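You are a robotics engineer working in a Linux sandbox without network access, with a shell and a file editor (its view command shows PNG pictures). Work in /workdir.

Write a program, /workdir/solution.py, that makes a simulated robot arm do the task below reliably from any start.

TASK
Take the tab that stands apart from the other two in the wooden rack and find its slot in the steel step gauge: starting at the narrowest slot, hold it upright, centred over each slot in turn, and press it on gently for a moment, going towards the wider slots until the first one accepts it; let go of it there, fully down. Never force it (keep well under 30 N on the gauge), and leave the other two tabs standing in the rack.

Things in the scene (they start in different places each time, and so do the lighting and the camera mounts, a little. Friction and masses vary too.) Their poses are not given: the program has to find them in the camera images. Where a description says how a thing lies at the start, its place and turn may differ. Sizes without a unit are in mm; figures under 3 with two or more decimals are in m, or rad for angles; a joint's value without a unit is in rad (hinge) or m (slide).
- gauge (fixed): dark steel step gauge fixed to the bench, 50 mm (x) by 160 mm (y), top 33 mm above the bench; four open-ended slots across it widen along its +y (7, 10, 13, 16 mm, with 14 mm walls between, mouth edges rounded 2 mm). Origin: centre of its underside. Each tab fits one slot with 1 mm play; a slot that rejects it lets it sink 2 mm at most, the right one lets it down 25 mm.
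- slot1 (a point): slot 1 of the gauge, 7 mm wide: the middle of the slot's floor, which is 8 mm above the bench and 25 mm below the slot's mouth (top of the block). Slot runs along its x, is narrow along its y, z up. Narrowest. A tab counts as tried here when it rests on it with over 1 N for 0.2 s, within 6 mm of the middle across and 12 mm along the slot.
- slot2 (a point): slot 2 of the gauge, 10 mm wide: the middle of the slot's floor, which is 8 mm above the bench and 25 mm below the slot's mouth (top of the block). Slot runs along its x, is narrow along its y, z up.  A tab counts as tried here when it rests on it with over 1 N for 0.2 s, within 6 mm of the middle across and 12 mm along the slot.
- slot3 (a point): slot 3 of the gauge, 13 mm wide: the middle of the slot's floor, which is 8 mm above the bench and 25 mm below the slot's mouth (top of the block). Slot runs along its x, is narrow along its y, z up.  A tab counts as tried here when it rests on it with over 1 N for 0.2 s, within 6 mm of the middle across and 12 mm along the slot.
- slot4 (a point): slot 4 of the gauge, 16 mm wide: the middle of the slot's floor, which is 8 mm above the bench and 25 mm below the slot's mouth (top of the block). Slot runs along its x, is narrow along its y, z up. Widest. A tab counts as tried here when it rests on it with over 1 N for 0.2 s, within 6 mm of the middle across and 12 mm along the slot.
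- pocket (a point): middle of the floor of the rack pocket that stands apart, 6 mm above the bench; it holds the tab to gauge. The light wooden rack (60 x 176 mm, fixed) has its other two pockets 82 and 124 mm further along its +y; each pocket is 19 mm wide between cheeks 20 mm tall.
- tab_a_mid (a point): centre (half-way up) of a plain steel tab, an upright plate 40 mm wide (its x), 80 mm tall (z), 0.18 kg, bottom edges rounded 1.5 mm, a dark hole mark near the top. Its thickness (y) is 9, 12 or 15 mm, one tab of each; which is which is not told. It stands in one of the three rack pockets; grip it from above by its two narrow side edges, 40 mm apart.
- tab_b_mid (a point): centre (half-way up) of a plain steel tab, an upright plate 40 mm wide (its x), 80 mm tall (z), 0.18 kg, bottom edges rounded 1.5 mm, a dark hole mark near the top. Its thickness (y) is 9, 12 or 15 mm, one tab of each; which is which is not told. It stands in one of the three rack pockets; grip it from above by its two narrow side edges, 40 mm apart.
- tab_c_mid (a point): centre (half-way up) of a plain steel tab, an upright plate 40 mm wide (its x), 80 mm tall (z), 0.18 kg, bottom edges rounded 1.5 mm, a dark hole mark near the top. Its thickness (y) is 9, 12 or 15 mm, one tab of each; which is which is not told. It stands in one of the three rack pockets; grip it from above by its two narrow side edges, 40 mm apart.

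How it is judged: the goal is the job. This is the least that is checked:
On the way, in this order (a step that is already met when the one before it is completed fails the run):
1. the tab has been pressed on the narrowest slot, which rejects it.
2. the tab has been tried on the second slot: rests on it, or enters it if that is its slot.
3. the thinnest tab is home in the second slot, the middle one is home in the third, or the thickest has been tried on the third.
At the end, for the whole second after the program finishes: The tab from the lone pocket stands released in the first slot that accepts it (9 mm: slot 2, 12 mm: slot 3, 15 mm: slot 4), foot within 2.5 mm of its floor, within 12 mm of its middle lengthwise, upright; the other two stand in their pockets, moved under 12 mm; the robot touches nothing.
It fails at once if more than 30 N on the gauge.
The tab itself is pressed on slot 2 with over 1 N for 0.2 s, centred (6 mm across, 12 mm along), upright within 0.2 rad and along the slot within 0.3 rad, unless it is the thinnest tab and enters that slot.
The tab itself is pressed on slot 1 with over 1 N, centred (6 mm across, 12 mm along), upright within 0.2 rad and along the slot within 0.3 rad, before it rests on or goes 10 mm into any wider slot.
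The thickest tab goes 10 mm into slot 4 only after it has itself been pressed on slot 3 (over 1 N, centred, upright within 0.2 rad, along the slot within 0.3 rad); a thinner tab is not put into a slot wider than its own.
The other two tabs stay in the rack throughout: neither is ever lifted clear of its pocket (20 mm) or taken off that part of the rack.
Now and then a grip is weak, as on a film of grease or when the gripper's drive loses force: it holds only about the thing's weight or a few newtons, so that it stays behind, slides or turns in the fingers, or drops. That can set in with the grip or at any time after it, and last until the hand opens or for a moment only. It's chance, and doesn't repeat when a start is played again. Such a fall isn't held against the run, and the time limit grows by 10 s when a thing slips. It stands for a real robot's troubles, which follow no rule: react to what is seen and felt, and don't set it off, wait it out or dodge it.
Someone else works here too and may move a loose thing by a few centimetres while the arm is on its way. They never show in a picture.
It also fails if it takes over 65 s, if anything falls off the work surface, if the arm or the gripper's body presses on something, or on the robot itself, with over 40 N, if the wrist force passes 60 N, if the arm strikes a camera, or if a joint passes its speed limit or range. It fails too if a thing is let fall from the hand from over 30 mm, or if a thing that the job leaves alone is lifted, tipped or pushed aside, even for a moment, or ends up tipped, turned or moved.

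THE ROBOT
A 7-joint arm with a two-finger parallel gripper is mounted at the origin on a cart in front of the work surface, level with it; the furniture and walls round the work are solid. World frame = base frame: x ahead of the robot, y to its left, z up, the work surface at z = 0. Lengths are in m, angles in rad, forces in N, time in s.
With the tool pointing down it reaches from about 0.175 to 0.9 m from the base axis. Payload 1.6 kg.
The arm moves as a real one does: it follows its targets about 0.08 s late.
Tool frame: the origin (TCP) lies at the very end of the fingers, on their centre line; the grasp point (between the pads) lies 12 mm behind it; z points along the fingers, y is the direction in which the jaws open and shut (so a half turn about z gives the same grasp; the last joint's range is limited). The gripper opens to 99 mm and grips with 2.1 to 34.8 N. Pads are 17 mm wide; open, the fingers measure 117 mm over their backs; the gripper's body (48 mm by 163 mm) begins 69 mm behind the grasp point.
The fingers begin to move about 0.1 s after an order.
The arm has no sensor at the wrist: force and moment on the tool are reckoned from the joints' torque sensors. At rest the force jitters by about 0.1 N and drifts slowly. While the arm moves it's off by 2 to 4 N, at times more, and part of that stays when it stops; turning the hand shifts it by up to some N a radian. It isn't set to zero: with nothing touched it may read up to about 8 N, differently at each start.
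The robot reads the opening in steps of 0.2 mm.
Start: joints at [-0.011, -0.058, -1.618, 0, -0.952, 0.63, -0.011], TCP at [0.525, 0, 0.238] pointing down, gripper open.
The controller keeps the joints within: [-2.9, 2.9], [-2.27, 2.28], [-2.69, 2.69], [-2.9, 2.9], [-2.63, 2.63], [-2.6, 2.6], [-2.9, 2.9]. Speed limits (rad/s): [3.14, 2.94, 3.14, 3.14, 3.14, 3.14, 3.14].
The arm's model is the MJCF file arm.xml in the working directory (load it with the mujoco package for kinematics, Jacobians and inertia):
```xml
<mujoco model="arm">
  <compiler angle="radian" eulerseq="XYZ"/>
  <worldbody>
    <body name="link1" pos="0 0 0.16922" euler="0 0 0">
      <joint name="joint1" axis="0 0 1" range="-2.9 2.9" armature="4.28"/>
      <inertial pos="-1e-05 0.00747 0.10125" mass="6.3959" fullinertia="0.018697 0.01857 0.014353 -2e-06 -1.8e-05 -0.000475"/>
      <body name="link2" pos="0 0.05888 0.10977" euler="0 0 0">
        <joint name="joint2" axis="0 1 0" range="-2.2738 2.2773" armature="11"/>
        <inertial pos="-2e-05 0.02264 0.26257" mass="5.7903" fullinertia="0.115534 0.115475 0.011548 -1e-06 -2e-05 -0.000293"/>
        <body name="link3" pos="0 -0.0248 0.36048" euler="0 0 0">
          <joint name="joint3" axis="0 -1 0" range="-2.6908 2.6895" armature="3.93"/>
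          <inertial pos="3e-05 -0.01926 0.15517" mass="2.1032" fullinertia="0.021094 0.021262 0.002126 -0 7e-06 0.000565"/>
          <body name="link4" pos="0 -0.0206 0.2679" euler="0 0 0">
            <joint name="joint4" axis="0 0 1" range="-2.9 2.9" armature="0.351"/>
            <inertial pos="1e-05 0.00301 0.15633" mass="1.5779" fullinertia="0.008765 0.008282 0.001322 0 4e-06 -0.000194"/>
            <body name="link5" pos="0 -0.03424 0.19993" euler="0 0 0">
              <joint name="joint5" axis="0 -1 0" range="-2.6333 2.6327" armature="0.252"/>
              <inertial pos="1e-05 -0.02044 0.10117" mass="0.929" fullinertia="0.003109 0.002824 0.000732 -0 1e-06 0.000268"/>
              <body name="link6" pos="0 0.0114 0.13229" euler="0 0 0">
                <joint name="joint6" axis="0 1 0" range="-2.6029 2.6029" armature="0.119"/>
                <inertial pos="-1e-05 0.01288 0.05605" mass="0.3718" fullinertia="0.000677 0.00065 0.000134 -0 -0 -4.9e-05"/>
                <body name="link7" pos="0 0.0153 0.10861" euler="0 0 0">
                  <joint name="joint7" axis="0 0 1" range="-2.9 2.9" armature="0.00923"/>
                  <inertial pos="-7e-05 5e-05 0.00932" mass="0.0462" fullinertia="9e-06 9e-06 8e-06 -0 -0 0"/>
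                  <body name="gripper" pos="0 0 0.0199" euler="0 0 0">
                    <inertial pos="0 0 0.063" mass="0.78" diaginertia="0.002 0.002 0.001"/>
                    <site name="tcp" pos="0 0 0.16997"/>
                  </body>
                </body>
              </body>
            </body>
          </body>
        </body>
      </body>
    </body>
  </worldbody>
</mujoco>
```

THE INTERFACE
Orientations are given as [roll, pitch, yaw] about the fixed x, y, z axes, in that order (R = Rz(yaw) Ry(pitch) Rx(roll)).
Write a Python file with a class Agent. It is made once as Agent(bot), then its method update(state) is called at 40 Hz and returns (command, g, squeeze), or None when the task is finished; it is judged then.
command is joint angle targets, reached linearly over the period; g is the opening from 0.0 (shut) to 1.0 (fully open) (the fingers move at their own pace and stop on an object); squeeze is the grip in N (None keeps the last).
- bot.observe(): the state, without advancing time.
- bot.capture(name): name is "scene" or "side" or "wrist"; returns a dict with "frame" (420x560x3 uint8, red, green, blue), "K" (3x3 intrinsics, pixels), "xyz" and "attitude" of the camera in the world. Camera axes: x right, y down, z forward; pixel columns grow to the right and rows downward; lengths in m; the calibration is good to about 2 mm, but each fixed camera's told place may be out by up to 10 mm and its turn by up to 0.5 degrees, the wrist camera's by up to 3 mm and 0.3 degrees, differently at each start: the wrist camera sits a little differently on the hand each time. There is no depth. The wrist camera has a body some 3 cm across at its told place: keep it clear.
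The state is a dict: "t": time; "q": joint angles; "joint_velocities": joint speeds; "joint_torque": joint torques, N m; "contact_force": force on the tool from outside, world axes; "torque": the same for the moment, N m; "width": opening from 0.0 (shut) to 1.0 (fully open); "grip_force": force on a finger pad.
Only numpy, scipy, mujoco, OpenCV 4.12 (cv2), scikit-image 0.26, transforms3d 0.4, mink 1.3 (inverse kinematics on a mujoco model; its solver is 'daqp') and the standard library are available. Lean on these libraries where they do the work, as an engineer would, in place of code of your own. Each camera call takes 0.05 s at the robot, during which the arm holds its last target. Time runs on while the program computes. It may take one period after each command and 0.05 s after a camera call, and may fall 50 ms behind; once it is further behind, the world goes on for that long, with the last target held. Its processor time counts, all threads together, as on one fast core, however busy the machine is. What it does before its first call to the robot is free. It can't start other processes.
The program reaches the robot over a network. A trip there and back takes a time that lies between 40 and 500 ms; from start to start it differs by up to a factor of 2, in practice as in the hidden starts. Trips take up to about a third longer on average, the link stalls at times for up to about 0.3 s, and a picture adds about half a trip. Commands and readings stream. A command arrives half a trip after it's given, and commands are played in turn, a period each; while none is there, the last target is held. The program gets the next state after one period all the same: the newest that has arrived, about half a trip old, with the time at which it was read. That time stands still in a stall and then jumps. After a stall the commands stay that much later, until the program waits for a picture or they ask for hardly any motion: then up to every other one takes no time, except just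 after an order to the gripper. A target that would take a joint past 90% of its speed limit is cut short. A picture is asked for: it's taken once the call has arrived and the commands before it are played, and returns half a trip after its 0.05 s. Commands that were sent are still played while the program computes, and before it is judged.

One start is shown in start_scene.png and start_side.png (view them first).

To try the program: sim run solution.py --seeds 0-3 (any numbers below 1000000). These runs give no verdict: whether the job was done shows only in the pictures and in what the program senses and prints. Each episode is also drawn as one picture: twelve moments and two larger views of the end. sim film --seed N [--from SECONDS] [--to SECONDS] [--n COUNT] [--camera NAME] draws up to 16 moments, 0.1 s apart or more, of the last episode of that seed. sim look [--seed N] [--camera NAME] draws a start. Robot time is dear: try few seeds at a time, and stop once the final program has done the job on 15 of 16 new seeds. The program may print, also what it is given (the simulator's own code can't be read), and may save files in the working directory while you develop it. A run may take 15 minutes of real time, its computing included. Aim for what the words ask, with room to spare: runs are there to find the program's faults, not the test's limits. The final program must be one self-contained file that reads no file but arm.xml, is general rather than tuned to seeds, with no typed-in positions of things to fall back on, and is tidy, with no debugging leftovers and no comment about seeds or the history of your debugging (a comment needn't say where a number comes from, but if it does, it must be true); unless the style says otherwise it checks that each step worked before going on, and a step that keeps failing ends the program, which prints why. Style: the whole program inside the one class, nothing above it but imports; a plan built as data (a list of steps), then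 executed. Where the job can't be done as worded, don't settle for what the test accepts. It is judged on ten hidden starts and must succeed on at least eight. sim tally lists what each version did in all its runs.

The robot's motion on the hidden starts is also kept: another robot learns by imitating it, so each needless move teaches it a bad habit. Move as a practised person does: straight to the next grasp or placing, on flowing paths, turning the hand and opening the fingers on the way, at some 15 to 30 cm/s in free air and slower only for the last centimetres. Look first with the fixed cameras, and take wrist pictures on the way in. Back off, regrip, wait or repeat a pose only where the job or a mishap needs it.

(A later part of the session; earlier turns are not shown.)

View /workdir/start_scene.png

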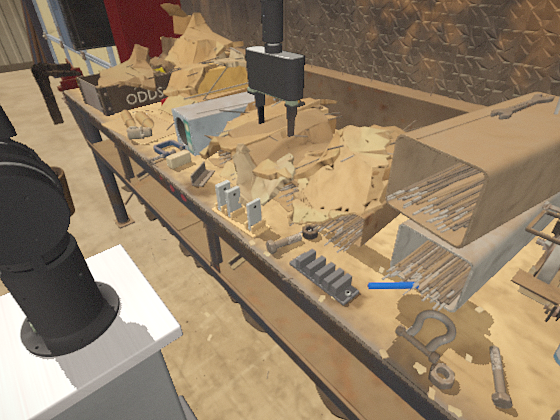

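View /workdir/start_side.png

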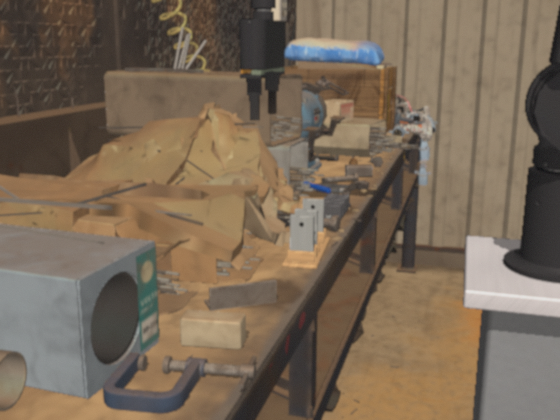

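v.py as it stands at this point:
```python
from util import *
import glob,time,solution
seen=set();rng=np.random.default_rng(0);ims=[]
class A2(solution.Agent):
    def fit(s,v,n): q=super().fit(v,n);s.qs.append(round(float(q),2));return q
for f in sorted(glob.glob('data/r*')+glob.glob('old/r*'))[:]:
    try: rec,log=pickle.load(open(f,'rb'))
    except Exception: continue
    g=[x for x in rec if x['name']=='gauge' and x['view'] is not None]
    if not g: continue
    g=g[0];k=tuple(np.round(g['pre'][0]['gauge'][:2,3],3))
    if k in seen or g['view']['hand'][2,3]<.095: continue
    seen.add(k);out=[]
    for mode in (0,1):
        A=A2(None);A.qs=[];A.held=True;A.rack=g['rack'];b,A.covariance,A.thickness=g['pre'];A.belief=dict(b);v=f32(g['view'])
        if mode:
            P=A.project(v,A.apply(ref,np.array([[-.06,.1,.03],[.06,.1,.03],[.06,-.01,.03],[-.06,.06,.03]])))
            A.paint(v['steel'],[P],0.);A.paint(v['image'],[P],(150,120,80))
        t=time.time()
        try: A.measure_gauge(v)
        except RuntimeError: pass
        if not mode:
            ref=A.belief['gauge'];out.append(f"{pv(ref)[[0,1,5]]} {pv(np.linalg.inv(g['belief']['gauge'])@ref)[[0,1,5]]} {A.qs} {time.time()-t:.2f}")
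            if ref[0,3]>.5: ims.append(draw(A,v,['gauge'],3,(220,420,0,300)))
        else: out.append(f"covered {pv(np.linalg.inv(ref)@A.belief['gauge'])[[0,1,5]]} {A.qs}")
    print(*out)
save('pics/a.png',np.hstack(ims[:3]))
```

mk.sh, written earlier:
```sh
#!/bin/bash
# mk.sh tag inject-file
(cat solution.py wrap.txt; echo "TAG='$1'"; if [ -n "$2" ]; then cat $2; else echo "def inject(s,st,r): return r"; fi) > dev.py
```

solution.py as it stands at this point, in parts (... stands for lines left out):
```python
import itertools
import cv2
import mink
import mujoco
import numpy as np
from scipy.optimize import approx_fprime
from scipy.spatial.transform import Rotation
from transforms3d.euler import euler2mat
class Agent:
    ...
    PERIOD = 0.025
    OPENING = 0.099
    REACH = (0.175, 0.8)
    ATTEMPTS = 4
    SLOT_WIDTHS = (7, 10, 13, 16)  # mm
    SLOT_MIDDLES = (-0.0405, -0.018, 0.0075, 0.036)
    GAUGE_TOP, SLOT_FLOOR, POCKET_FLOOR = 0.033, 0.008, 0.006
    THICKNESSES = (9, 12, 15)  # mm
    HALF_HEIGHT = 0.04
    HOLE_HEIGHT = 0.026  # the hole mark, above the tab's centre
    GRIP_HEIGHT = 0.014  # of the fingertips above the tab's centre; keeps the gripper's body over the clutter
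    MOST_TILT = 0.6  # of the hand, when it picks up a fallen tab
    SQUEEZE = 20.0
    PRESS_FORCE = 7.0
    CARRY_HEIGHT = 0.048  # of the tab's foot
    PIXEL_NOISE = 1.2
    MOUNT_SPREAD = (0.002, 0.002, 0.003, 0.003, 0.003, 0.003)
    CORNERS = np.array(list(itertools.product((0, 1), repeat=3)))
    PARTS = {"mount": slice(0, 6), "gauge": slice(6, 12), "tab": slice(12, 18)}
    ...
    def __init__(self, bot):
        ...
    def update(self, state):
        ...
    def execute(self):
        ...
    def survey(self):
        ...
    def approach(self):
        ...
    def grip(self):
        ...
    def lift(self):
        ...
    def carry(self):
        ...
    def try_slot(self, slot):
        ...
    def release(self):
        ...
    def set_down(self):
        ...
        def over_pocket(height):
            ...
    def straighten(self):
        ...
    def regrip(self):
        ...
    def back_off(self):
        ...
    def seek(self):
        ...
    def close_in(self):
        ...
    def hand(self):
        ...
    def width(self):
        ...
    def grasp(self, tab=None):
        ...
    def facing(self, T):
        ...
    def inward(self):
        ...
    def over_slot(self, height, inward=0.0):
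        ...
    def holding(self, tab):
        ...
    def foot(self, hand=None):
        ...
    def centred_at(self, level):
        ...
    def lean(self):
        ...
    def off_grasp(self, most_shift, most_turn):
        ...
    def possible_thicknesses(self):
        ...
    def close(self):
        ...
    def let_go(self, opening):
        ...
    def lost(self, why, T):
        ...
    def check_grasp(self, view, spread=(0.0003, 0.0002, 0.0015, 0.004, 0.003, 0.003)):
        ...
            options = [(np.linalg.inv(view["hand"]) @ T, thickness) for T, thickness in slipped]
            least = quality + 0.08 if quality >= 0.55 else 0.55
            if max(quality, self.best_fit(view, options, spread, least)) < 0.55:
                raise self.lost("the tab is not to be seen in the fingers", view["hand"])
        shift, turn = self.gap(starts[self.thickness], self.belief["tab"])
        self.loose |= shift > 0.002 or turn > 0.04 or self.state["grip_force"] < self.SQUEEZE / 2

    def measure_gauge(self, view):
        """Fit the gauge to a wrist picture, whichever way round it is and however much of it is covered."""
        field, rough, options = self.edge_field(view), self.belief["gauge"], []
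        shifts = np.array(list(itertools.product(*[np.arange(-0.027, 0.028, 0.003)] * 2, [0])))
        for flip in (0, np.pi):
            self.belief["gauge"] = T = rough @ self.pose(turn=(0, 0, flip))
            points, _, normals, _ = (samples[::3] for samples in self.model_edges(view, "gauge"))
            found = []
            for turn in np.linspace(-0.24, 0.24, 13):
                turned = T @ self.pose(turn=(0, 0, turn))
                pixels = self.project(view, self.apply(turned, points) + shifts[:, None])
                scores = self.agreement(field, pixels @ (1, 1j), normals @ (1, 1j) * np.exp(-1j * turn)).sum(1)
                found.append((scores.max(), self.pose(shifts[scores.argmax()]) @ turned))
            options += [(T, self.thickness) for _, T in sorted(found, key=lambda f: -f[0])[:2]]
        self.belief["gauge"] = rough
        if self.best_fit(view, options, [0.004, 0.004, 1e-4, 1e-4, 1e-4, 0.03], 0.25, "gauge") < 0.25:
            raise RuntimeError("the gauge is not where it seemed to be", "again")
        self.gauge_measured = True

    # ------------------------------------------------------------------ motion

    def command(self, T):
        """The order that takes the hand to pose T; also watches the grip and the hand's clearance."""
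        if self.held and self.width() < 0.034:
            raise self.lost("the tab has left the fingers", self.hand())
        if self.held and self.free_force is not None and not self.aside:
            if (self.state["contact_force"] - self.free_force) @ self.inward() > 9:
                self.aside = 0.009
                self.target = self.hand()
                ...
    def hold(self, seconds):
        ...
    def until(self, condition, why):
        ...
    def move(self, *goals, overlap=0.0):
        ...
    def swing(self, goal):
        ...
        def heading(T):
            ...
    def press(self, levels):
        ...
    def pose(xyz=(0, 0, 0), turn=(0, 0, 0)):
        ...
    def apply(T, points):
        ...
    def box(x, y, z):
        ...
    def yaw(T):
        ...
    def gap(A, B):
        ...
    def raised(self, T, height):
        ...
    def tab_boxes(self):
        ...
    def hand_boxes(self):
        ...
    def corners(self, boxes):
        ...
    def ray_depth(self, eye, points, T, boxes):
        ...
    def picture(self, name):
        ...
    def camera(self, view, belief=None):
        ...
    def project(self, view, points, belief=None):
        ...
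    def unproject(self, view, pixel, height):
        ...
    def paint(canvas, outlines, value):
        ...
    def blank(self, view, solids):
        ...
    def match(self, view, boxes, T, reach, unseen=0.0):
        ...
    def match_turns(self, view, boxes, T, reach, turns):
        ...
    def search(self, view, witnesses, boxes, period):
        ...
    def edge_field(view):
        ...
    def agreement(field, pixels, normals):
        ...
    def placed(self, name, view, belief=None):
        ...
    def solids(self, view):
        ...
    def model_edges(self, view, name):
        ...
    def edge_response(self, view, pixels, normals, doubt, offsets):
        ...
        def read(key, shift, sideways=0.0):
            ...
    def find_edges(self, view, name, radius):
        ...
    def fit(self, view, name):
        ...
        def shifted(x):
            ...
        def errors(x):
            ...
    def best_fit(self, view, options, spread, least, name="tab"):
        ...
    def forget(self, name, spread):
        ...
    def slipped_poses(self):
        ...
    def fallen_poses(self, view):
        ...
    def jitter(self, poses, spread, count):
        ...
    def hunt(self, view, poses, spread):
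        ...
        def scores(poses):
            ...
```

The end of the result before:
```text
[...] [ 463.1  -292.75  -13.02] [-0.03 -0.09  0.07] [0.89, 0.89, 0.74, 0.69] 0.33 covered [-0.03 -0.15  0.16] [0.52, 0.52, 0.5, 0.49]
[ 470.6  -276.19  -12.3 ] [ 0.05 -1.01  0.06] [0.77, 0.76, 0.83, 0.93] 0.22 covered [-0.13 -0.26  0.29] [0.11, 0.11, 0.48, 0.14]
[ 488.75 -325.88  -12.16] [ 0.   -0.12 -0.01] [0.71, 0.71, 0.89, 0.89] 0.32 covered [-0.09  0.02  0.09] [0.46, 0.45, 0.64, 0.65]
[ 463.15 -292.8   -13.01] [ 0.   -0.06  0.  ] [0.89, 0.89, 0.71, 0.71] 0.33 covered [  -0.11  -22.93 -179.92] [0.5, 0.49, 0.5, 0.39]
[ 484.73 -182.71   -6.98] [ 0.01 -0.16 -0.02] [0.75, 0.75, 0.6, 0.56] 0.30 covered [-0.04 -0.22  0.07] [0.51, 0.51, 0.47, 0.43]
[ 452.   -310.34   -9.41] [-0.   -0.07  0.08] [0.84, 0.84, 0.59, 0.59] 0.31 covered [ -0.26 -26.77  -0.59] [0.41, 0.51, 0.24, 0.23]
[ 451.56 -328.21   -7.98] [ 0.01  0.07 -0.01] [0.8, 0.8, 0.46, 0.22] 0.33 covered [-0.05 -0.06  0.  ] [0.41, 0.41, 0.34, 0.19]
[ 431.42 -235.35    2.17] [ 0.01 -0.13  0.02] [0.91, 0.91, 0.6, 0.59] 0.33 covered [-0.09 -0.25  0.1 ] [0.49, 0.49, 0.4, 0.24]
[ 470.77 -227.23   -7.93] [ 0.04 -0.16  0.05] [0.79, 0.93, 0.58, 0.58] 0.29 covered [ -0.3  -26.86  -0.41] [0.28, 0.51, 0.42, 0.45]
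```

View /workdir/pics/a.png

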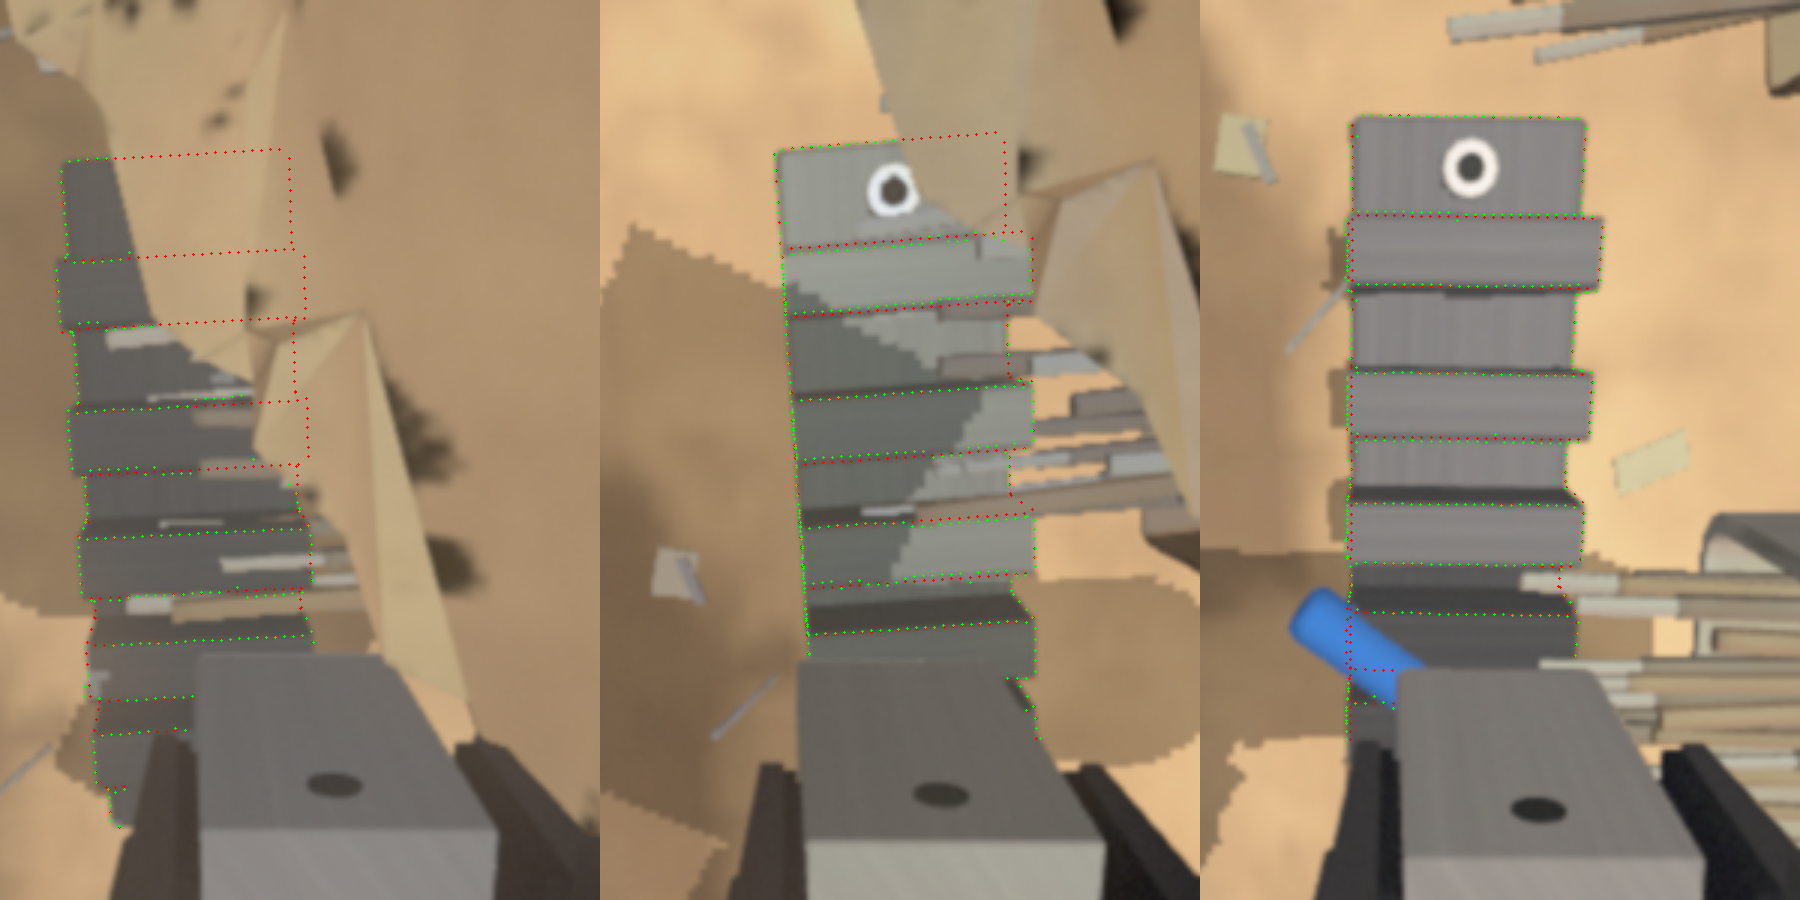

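```bash
cd /workdir; python - <<'E'
s=open('solution.py').read()
def between(a,b,new):
    global s
    i=s.index(a);j=s.index(b,i);s=s[:i]+new+s[j:]
between("    def measure_gauge","    # ------------------------------------------------------------------ motion",'''    def measure_gauge(self, view):
        """Fit the gauge to a wrist picture, in which part of it may be covered.

        The search across the slots stops short of their pitch. Turning it end for end needs a clearly better fit."""
        field, rough, least = self.edge_field(view), self.belief["gauge"], 0.25
        grid = itertools.product(np.arange(-0.027, 0.028, 0.003), np.arange(-0.018, 0.019, 0.003), [0])
        shifts = np.array(list(grid)) @ rough[:3, :3].T
        for T in (rough, rough @ self.pose(turn=(0, 0, np.pi))):
            kept, self.belief = self.belief, {**self.belief, "gauge": T}
            points, _, normals, _ = (samples[::3] for samples in self.model_edges(view, "gauge"))
            self.belief, found = kept, []
            for turn in np.linspace(-0.24, 0.24, 13):
                turned = T @ self.pose(turn=(0, 0, turn))
                pixels = self.project(view, self.apply(turned, points) + shifts[:, None])
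                scores = self.agreement(field, pixels @ (1, 1j), normals @ (1, 1j) * np.exp(-1j * turn)).sum(1)
                found.append((scores.max(), self.pose(shifts[scores.argmax()]) @ turned))
            options = [(pose, self.thickness) for _, pose in sorted(found, key=lambda f: -f[0])[:2]]
            quality = self.best_fit(view, options, [0.004, 0.004, 1e-4, 1e-4, 1e-4, 0.03], least, "gauge")
            if quality >= least:
                least, self.gauge_measured = quality + 0.08, True
        if not self.gauge_measured:
            raise RuntimeError("the gauge is not where it seemed to be", "again")

''')
open('solution.py','w').write(s)
E
python v.py | cut -c1-200; mv data/r* old/; ./mk.sh n; sim run dev.py --seeds 302,309,311,17 | grep -v drawn
```

```text
[ 517.3  -212.13    3.05] [-20.25  -3.41   3.05] [0.52, 0.52, 0.28, 0.32] 0.27 covered [-0.   -0.   -0.06] [0.37, 0.37, 0.27, 0.26]
[ 516.33 -235.21    1.32] [-0.01  0.04 -0.04] [0.74, 0.74, 0.51, 0.67] 0.22 covered [ 0.02  0.08 -0.04] [0.46, 0.46, 0.47, 0.47]
[ 467.09 -272.59    5.46] [ 0.   -0.19 -0.04] [0.82, 0.82, 0.42, 0.52] 0.31 covered [-0.06 -0.13  0.23] [0.41, 0.41, 0.27, 0.33]
[ 493.94 -326.39  -10.03] [ 0.   -0.11  0.02] [0.89, 0.89, 0.47, 0.47] 0.28 covered [-0.06 -0.06  0.09] [0.45, 0.45, 0.36, 0.36]
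[ 502.35 -322.41   -4.15] [ 0.   -0.04  0.05] [0.71, 0.71, 0.55, 0.55] 0.29 covered [-0.1  -0.01  0.12] [0.36, 0.32, 0.32, 0.36]
[ 470.19 -188.19   -4.91] [-0.   -0.03 -0.05] [0.75, 0.75, 0.53, 0.53] 0.24 covered [-0.06 -0.29  0.03] [0.45, 0.42, 0.43, 0.42]
[ 483.31 -278.84  -13.25] [ 0.   -0.19  0.05] [0.87, 0.88, 0.68, 0.68] 0.23 covered [ -0.02  -9.36 179.94] [0.42, 0.42, 0.53, 0.53]
[ 463.11 -292.81  -13.02] [-0.   -0.14  0.07] [0.88, 0.89, 0.73, 0.73] 0.31 covered [-0.08 -0.13  0.18] [0.52, 0.52, 0.49, 0.49]
[ 470.6  -276.24  -12.29] [ 0.05 -1.06  0.07] [0.76, 0.78, 0.93, 0.93] 0.24 covered [-0.13 -0.22  0.28] [0.11, 0.1, 0.48, 0.14]
[ 488.76 -325.87  -12.18] [ 0.01 -0.11 -0.02] [0.75, 0.75, 0.89, 0.89] 0.32 covered [-0.1   0.03  0.11] [0.46, 0.46, 0.64, 0.65]
[ 463.15 -292.84  -13.  ] [ 0.01 -0.1   0.01] [0.89, 0.89, 0.68, 0.69] 0.32 covered [-0.05 -0.16  0.28] [0.5, 0.49, 0.49, 0.39]
[ 484.73 -182.7    -7.03] [ 0.01 -0.15 -0.07] [0.75, 0.75, 0.59, 0.58] 0.30 covered [-0.04 -0.22  0.12] [0.51, 0.51, 0.4, 0.4]
[ 451.99 -310.45   -9.44] [-0.   -0.18  0.04] [0.82, 0.82, 0.58, 0.57] 0.29 covered [-0.03 -0.2   0.03] [0.41, 0.41, 0.4, 0.35]
[ 451.54 -328.21   -7.98] [-0.    0.07 -0.01] [0.8, 0.8, 0.29, 0.3] 0.30 covered [-0.   -0.06 -0.09] [0.41, 0.41, 0.33, 0.34]
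[ 431.4  -235.22    2.15] [ 0.   -0.01 -0.  ] [0.93, 0.93, 0.58, 0.56] 0.32 covered [-0.06 -0.31  0.06] [0.48, 0.48, 0.4, 0.4]
[ 470.78 -227.23   -7.96] [ 0.04 -0.16  0.02] [0.93, 0.93, 0.57, 0.58] 0.30 covered [-0.02 -0.06  0.01] [0.51, 0.45, 0.43, 0.44]
seed 302: ran (19.07 s, 0.92 s of it while the program computed)
  peaks (forces smoothed over 0.04 s; joint_speed as a share of its limit): {'wrist_N': 27.69, 'joint_speed': 0.62}
  printed:
       2.8 fit tab [0.38, 0.67, 0.3]  th=12 [468.18  52.21  46.    -0.     0.01  10.29] [ 0.19  0.51 -3.38]
       4.0 fit tab [0.64, 0.64, 0.66]  th=12 [ 2.45 -0.22 -0.38  0.02  0.04  0.06] [ 2.34 -0.01 -3.95]
       4.0 fit tab [0.52, 0.69, 0.52]  th=12 [ 2.44 -0.22 -0.38  0.05  0.07  0.12] [ 2.35 -0.06 -4.  ]
       4.0 fit tab [0.57, 0.57, 0.69, 0.58, 0.49] NO th=12 [ 2.44 -0.22 -0.38  0.05  0.07  0.12] [ 2.35 -0.06 -4.  ]
       4.9 fit tab [0.74, 0.92, 0.73]  th=12 [ 2.4  -0.21 -0.25  0.15  0.12  0.18] [ 2.35 -0.06 -3.78]
       6.7 fit tab [0.67, 0.82, 0.64]  th=12 [ 2.36 -0.2  -0.15  0.18  0.17  0.24] [ 2.33 -0.07 -3.68]
       6.7 fit tab [0.82, 0.82, 0.87, 0.71, 0.85] NO th=12 [ 2.36 -0.2  -0.15  0.18  0.17  0.24] [ 2.33 -0.07 -3.68]
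       6.7 fit gauge [0.57, 0.56]  th=12 [ 519.82 -234.43    0.      0.     -0.      0.44] [ 2.32 -0.11 -3.46]
       6.7 fit gauge [0.47, 0.35] NO th=12 [ 519.82 -234.43    0.      0.     -0.      0.44] [ 2.32 -0.11 -3.46]
    7.5 s, try_slot: the hand has met something
       8.0 fit tab [0.78]  th=12 [ 2.33 -0.17 -0.32  0.28  0.23  0.3 ] [ 2.28 -0.18 -3.41]
       8.0 fit tab [0.76, 0.84, 0.67, 0.8, 0.78] NO th=12 [ 2.33 -0.17 -0.32  0.28  0.23  0.3 ] [ 2.28 -0.18 -3.41]
       8.7 fit tab [0.87]  th=12 [ 2.34 -0.16 -0.26  0.28  0.24  0.34] [ 2.31 -0.19 -3.41]
    9.1 s, try_slot: the hand brushes something behind the gauge: giving way along the slot
    9.1 s, try_slot: the hand has met something
       9.7 fit tab [0.87]  th=12 [ 2.34 -0.15 -0.37  0.35  0.26  0.39] [ 2.34 -0.26 -3.42]
       10.2 fit tab [0.86]  th=12 [ 2.34 -0.15 -0.29  0.33  0.26  0.43] [ 2.37 -0.26 -3.42]
       11.5 press True 0.8s df=7.3 [-8.66 -0.43 32.69]
       11.6 fit tab [0.88]  th=12 [ 2.33 -0.15 -0.24  0.33  0.28  0.46] [ 2.38 -0.26 -3.42]
    Slot 1 rejects the tab.
       13.2 press True 0.8s df=8.6 [-8.47 -0.32 31.79]
       13.3 fit tab [0.88]  th=12 [ 2.32 -0.15 -0.23  0.32  0.28  0.48] [ 2.4  -0.26 -3.42]
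    Slot 2 rejects the tab.
       16.5 press True 2.4s df=9.9 [-8.86 -0.22  7.99]
       16.7 fit tab [0.93]  th=12 [ 2.32 -0.16 -0.32  0.35  0.29  0.51] [ 2.42 -0.31 -3.45]
    Slot 3 accepts the tab.
       17.7 fit tab [0.96]  th=12 [ 511.37 -227.24   47.65    0.17    0.02    0.57] [ 2.43 -0.33 -3.53]
    Done: the 12 mm tab stands in slot 3.
seed 309: ran (18.91 s, 0.9 s of it while the program computed)
  peaks (forces smoothed over 0.04 s; joint_speed as a share of its limit): {'wrist_N': 9.19, 'joint_speed': 0.56}
  printed:
       2.4 fit tab [0.5, 0.68, 0.75]  th=15 [439.2   79.18  46.     0.     0.    -8.63] [-0.19  0.2  -2.47]
       3.9 fit tab [0.94, 0.91, 0.58]  th=15 [-2.48 -0.11 -0.38 -0.01  0.03  0.  ] [-1.14 -0.05 -3.01]
       3.9 fit tab [0.68, 0.68, 0.94]  th=15 [-2.48 -0.11 -0.38  0.01  0.05  0.  ] [-1.23 -0.08 -3.13]
       4.8 fit tab [0.79, 0.78, 0.98]  th=15 [-2.5  -0.11 -0.13  0.02  0.05 -0.01] [-1.17  0.   -2.95]
       6.8 fit tab [0.78, 0.79, 0.97]  th=15 [-2.49 -0.08 -0.28  0.1   0.05 -0.02] [-1.18 -0.04 -2.92]
       6.8 fit gauge [0.69, 0.69]  th=15 [ 517.42 -212.24    0.01    0.      0.      3.02] [-1.08 -0.09 -2.65]
       6.8 fit gauge [0.61, 0.61] NO th=15 [ 517.42 -212.24    0.01    0.      0.      3.02] [-1.08 -0.09 -2.65]
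       8.3 press True 0.9s df=7.8 [ 0.28 -0.23 32.5 ]
       8.6 fit tab [0.94]  th=15 [-2.46 -0.11 -0.34  0.06  0.05 -0.03] [-1.11 -0.1  -2.67]
    Slot 1 rejects the tab.
       10.3 press True 1.0s df=9.1 [ 0.37 -0.36 32.43]
       10.5 fit tab [0.95]  th=15 [-2.46 -0.14 -0.4   0.02  0.05 -0.05] [-1.14 -0.08 -2.7 ]
    Slot 2 rejects the tab.
       12.2 press True 0.9s df=9.3 [ 0.49 -0.45 31.41]
       12.4 fit tab [0.72]  th=15 [-2.37 -0.15 -0.57  0.03  0.02 -0.08] [-1.17 -0.1  -2.74]
       12.4 fit tab [0.8, 0.71, 0.74, 0.75, 0.7] NO th=15 [-2.37 -0.15 -0.57  0.03  0.02 -0.08] [-1.17 -0.1  -2.74]
    Slot 3 rejects the tab.
       16.1 press True 2.7s df=11.1 [ 0.04 -0.21  7.43]
       16.3 fit tab [0.75]  th=15 [-2.31 -0.16 -0.77  0.09  0.04 -0.07] [-1.22 -0.16 -2.79]
       16.3 fit tab [0.58, 0.55, 0.6, 0.6, 0.64] NO th=15 [-2.31 -0.16 -0.77  0.09  0.04 -0.07] [-1.22 -0.16 -2.79]
    Slot 4 accepts the tab.
       17.6 fit tab [0.89]  th=15 [ 515.64 -175.99   47.68    0.24   -0.03    3.09] [-1.22 -0.17 -2.84]
    Done: the 15 mm tab stands in slot 4.
seed 311: ran (16.47 s, 0.95 s of it while the program computed)
  peaks (forces smoothed over 0.04 s; joint_speed as a share of its limit): {'wrist_N': 7.99, 'joint_speed': 0.57}
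  printed:
       2.6 fit tab [0.68, 0.46, 0.41]  th=9 [422.74  66.67  46.     0.02   0.03  -9.94] [-0.18  0.23 -3.19]
       4.0 fit tab [0.63, 0.64, 0.44]  th=9 [-0.01 -0.16 -0.37  0.    0.09 -0.  ] [ 0.06 -0.11 -5.73]
       4.0 fit tab [0.66, 0.61, 0.59]  th=9 [-0.01 -0.18 -0.37  0.05  0.16  0.  ] [-0.09 -0.19 -5.86]
       4.0 fit tab [0.85, 0.89, 0.75, 0.77, 0.65]  th=9 [ 0.09 -0.77 -2.06  1.1   0.39 -0.37] [-0.11 -0.05 -5.81]
       5.1 fit tab [0.95, 0.72, 0.7]  th=9 [ 0.16 -0.78 -2.11  1.06  0.4  -0.33] [-0.1  -0.09 -5.9 ]
       7.3 fit tab [0.94, 0.71, 0.68]  th=9 [ 0.18 -0.8  -2.06  1.06  0.4  -0.31] [-0.08 -0.15 -5.94]
       7.3 fit gauge [0.8, 0.78]  th=9 [ 468.99 -271.95    0.04    0.      0.      5.37] [ 0.01 -0.43 -5.06]
       7.3 fit gauge [0.58, 0.55] NO th=9 [ 468.99 -271.95    0.04    0.      0.      5.37] [ 0.01 -0.43 -5.06]
       9.5 press True 1.4s df=9.0 [ 1.12 -0.92 29.07]
       9.7 fit tab [0.94]  th=9 [ 0.2  -0.79 -2.91  1.07  0.41 -0.29] [ 0.03 -0.52 -5.09]
    Slot 1 rejects the tab.
       13.7 press True 3.2s df=9.7 [ 0.41 -0.86  5.13]
       14.0 fit tab [0.98]  th=9 [ 0.21 -0.81 -3.2   1.14  0.39 -0.28] [ 0.06 -0.63 -5.15]
    Slot 2 accepts the tab.
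       15.1 fit tab [0.96]  th=9 [ 470.81 -290.78   47.97    0.91    0.11    5.29] [ 0.03 -0.67 -5.19]
    Done: the 9 mm tab stands in slot 2.
seed 17: ran (15.07 s, 0.59 s of it while the program computed)
  peaks (forces smoothed over 0.04 s; joint_speed as a share of its limit): {'wrist_N': 8.22, 'joint_speed': 0.68}
  printed:
       2.8 fit tab [0.99, 0.62, 0.64]  th=9 [472.37 -43.92  46.     0.06   0.01   1.45] [ 0.2  -0.44  0.13]
       4.1 fit tab [0.99, 0.98, 0.98]  th=9 [-2.46  0.2  -0.39  0.05 -0.    0.02] [-1.43 -0.74 -0.69]
       4.1 fit tab [1.0, 0.7, 0.68]  th=9 [-2.46  0.19 -0.4   0.08 -0.    0.03] [-1.46 -0.79 -0.81]
       5.0 fit tab [0.99, 0.76, 0.74]  th=9 [-2.47  0.2  -0.51  0.23  0.    0.04] [-1.47 -0.91 -0.78]
       6.9 fit tab [0.98, 0.75, 0.73]  th=9 [-2.48  0.2  -0.51  0.25  0.02  0.05] [-1.49 -0.95 -0.8 ]
       6.9 fit gauge [0.76, 0.71]  th=9 [ 503.07 -322.12   -0.01   -0.     -0.     -4.42] [-1.61 -0.89 -1.13]
       6.9 fit gauge [0.54, 0.52] NO th=9 [ 503.07 -322.12   -0.01   -0.     -0.     -4.42] [-1.61 -0.89 -1.13]
       8.5 press True 0.9s df=10.5 [ 0.56 -0.59 31.54]
       8.8 fit tab [0.96]  th=9 [-2.52  0.18 -0.39  0.26  0.04  0.07] [-1.63 -0.93 -1.16]
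    Slot 1 rejects the tab.
       12.3 press True 2.8s df=13.0 [ 0.14 -0.32  7.66]
       12.5 fit tab [0.98]  th=9 [-2.53  0.19 -0.48  0.26  0.06  0.06] [-1.66 -0.93 -1.16]
    Slot 2 accepts the tab.
       13.7 fit tab [1.0]  th=9 [ 501.96 -340.65   47.98    0.59   -0.04   -4.38] [-1.67 -0.95 -1.19]
    Done: the 9 mm tab stands in slot 2.
4 run
```

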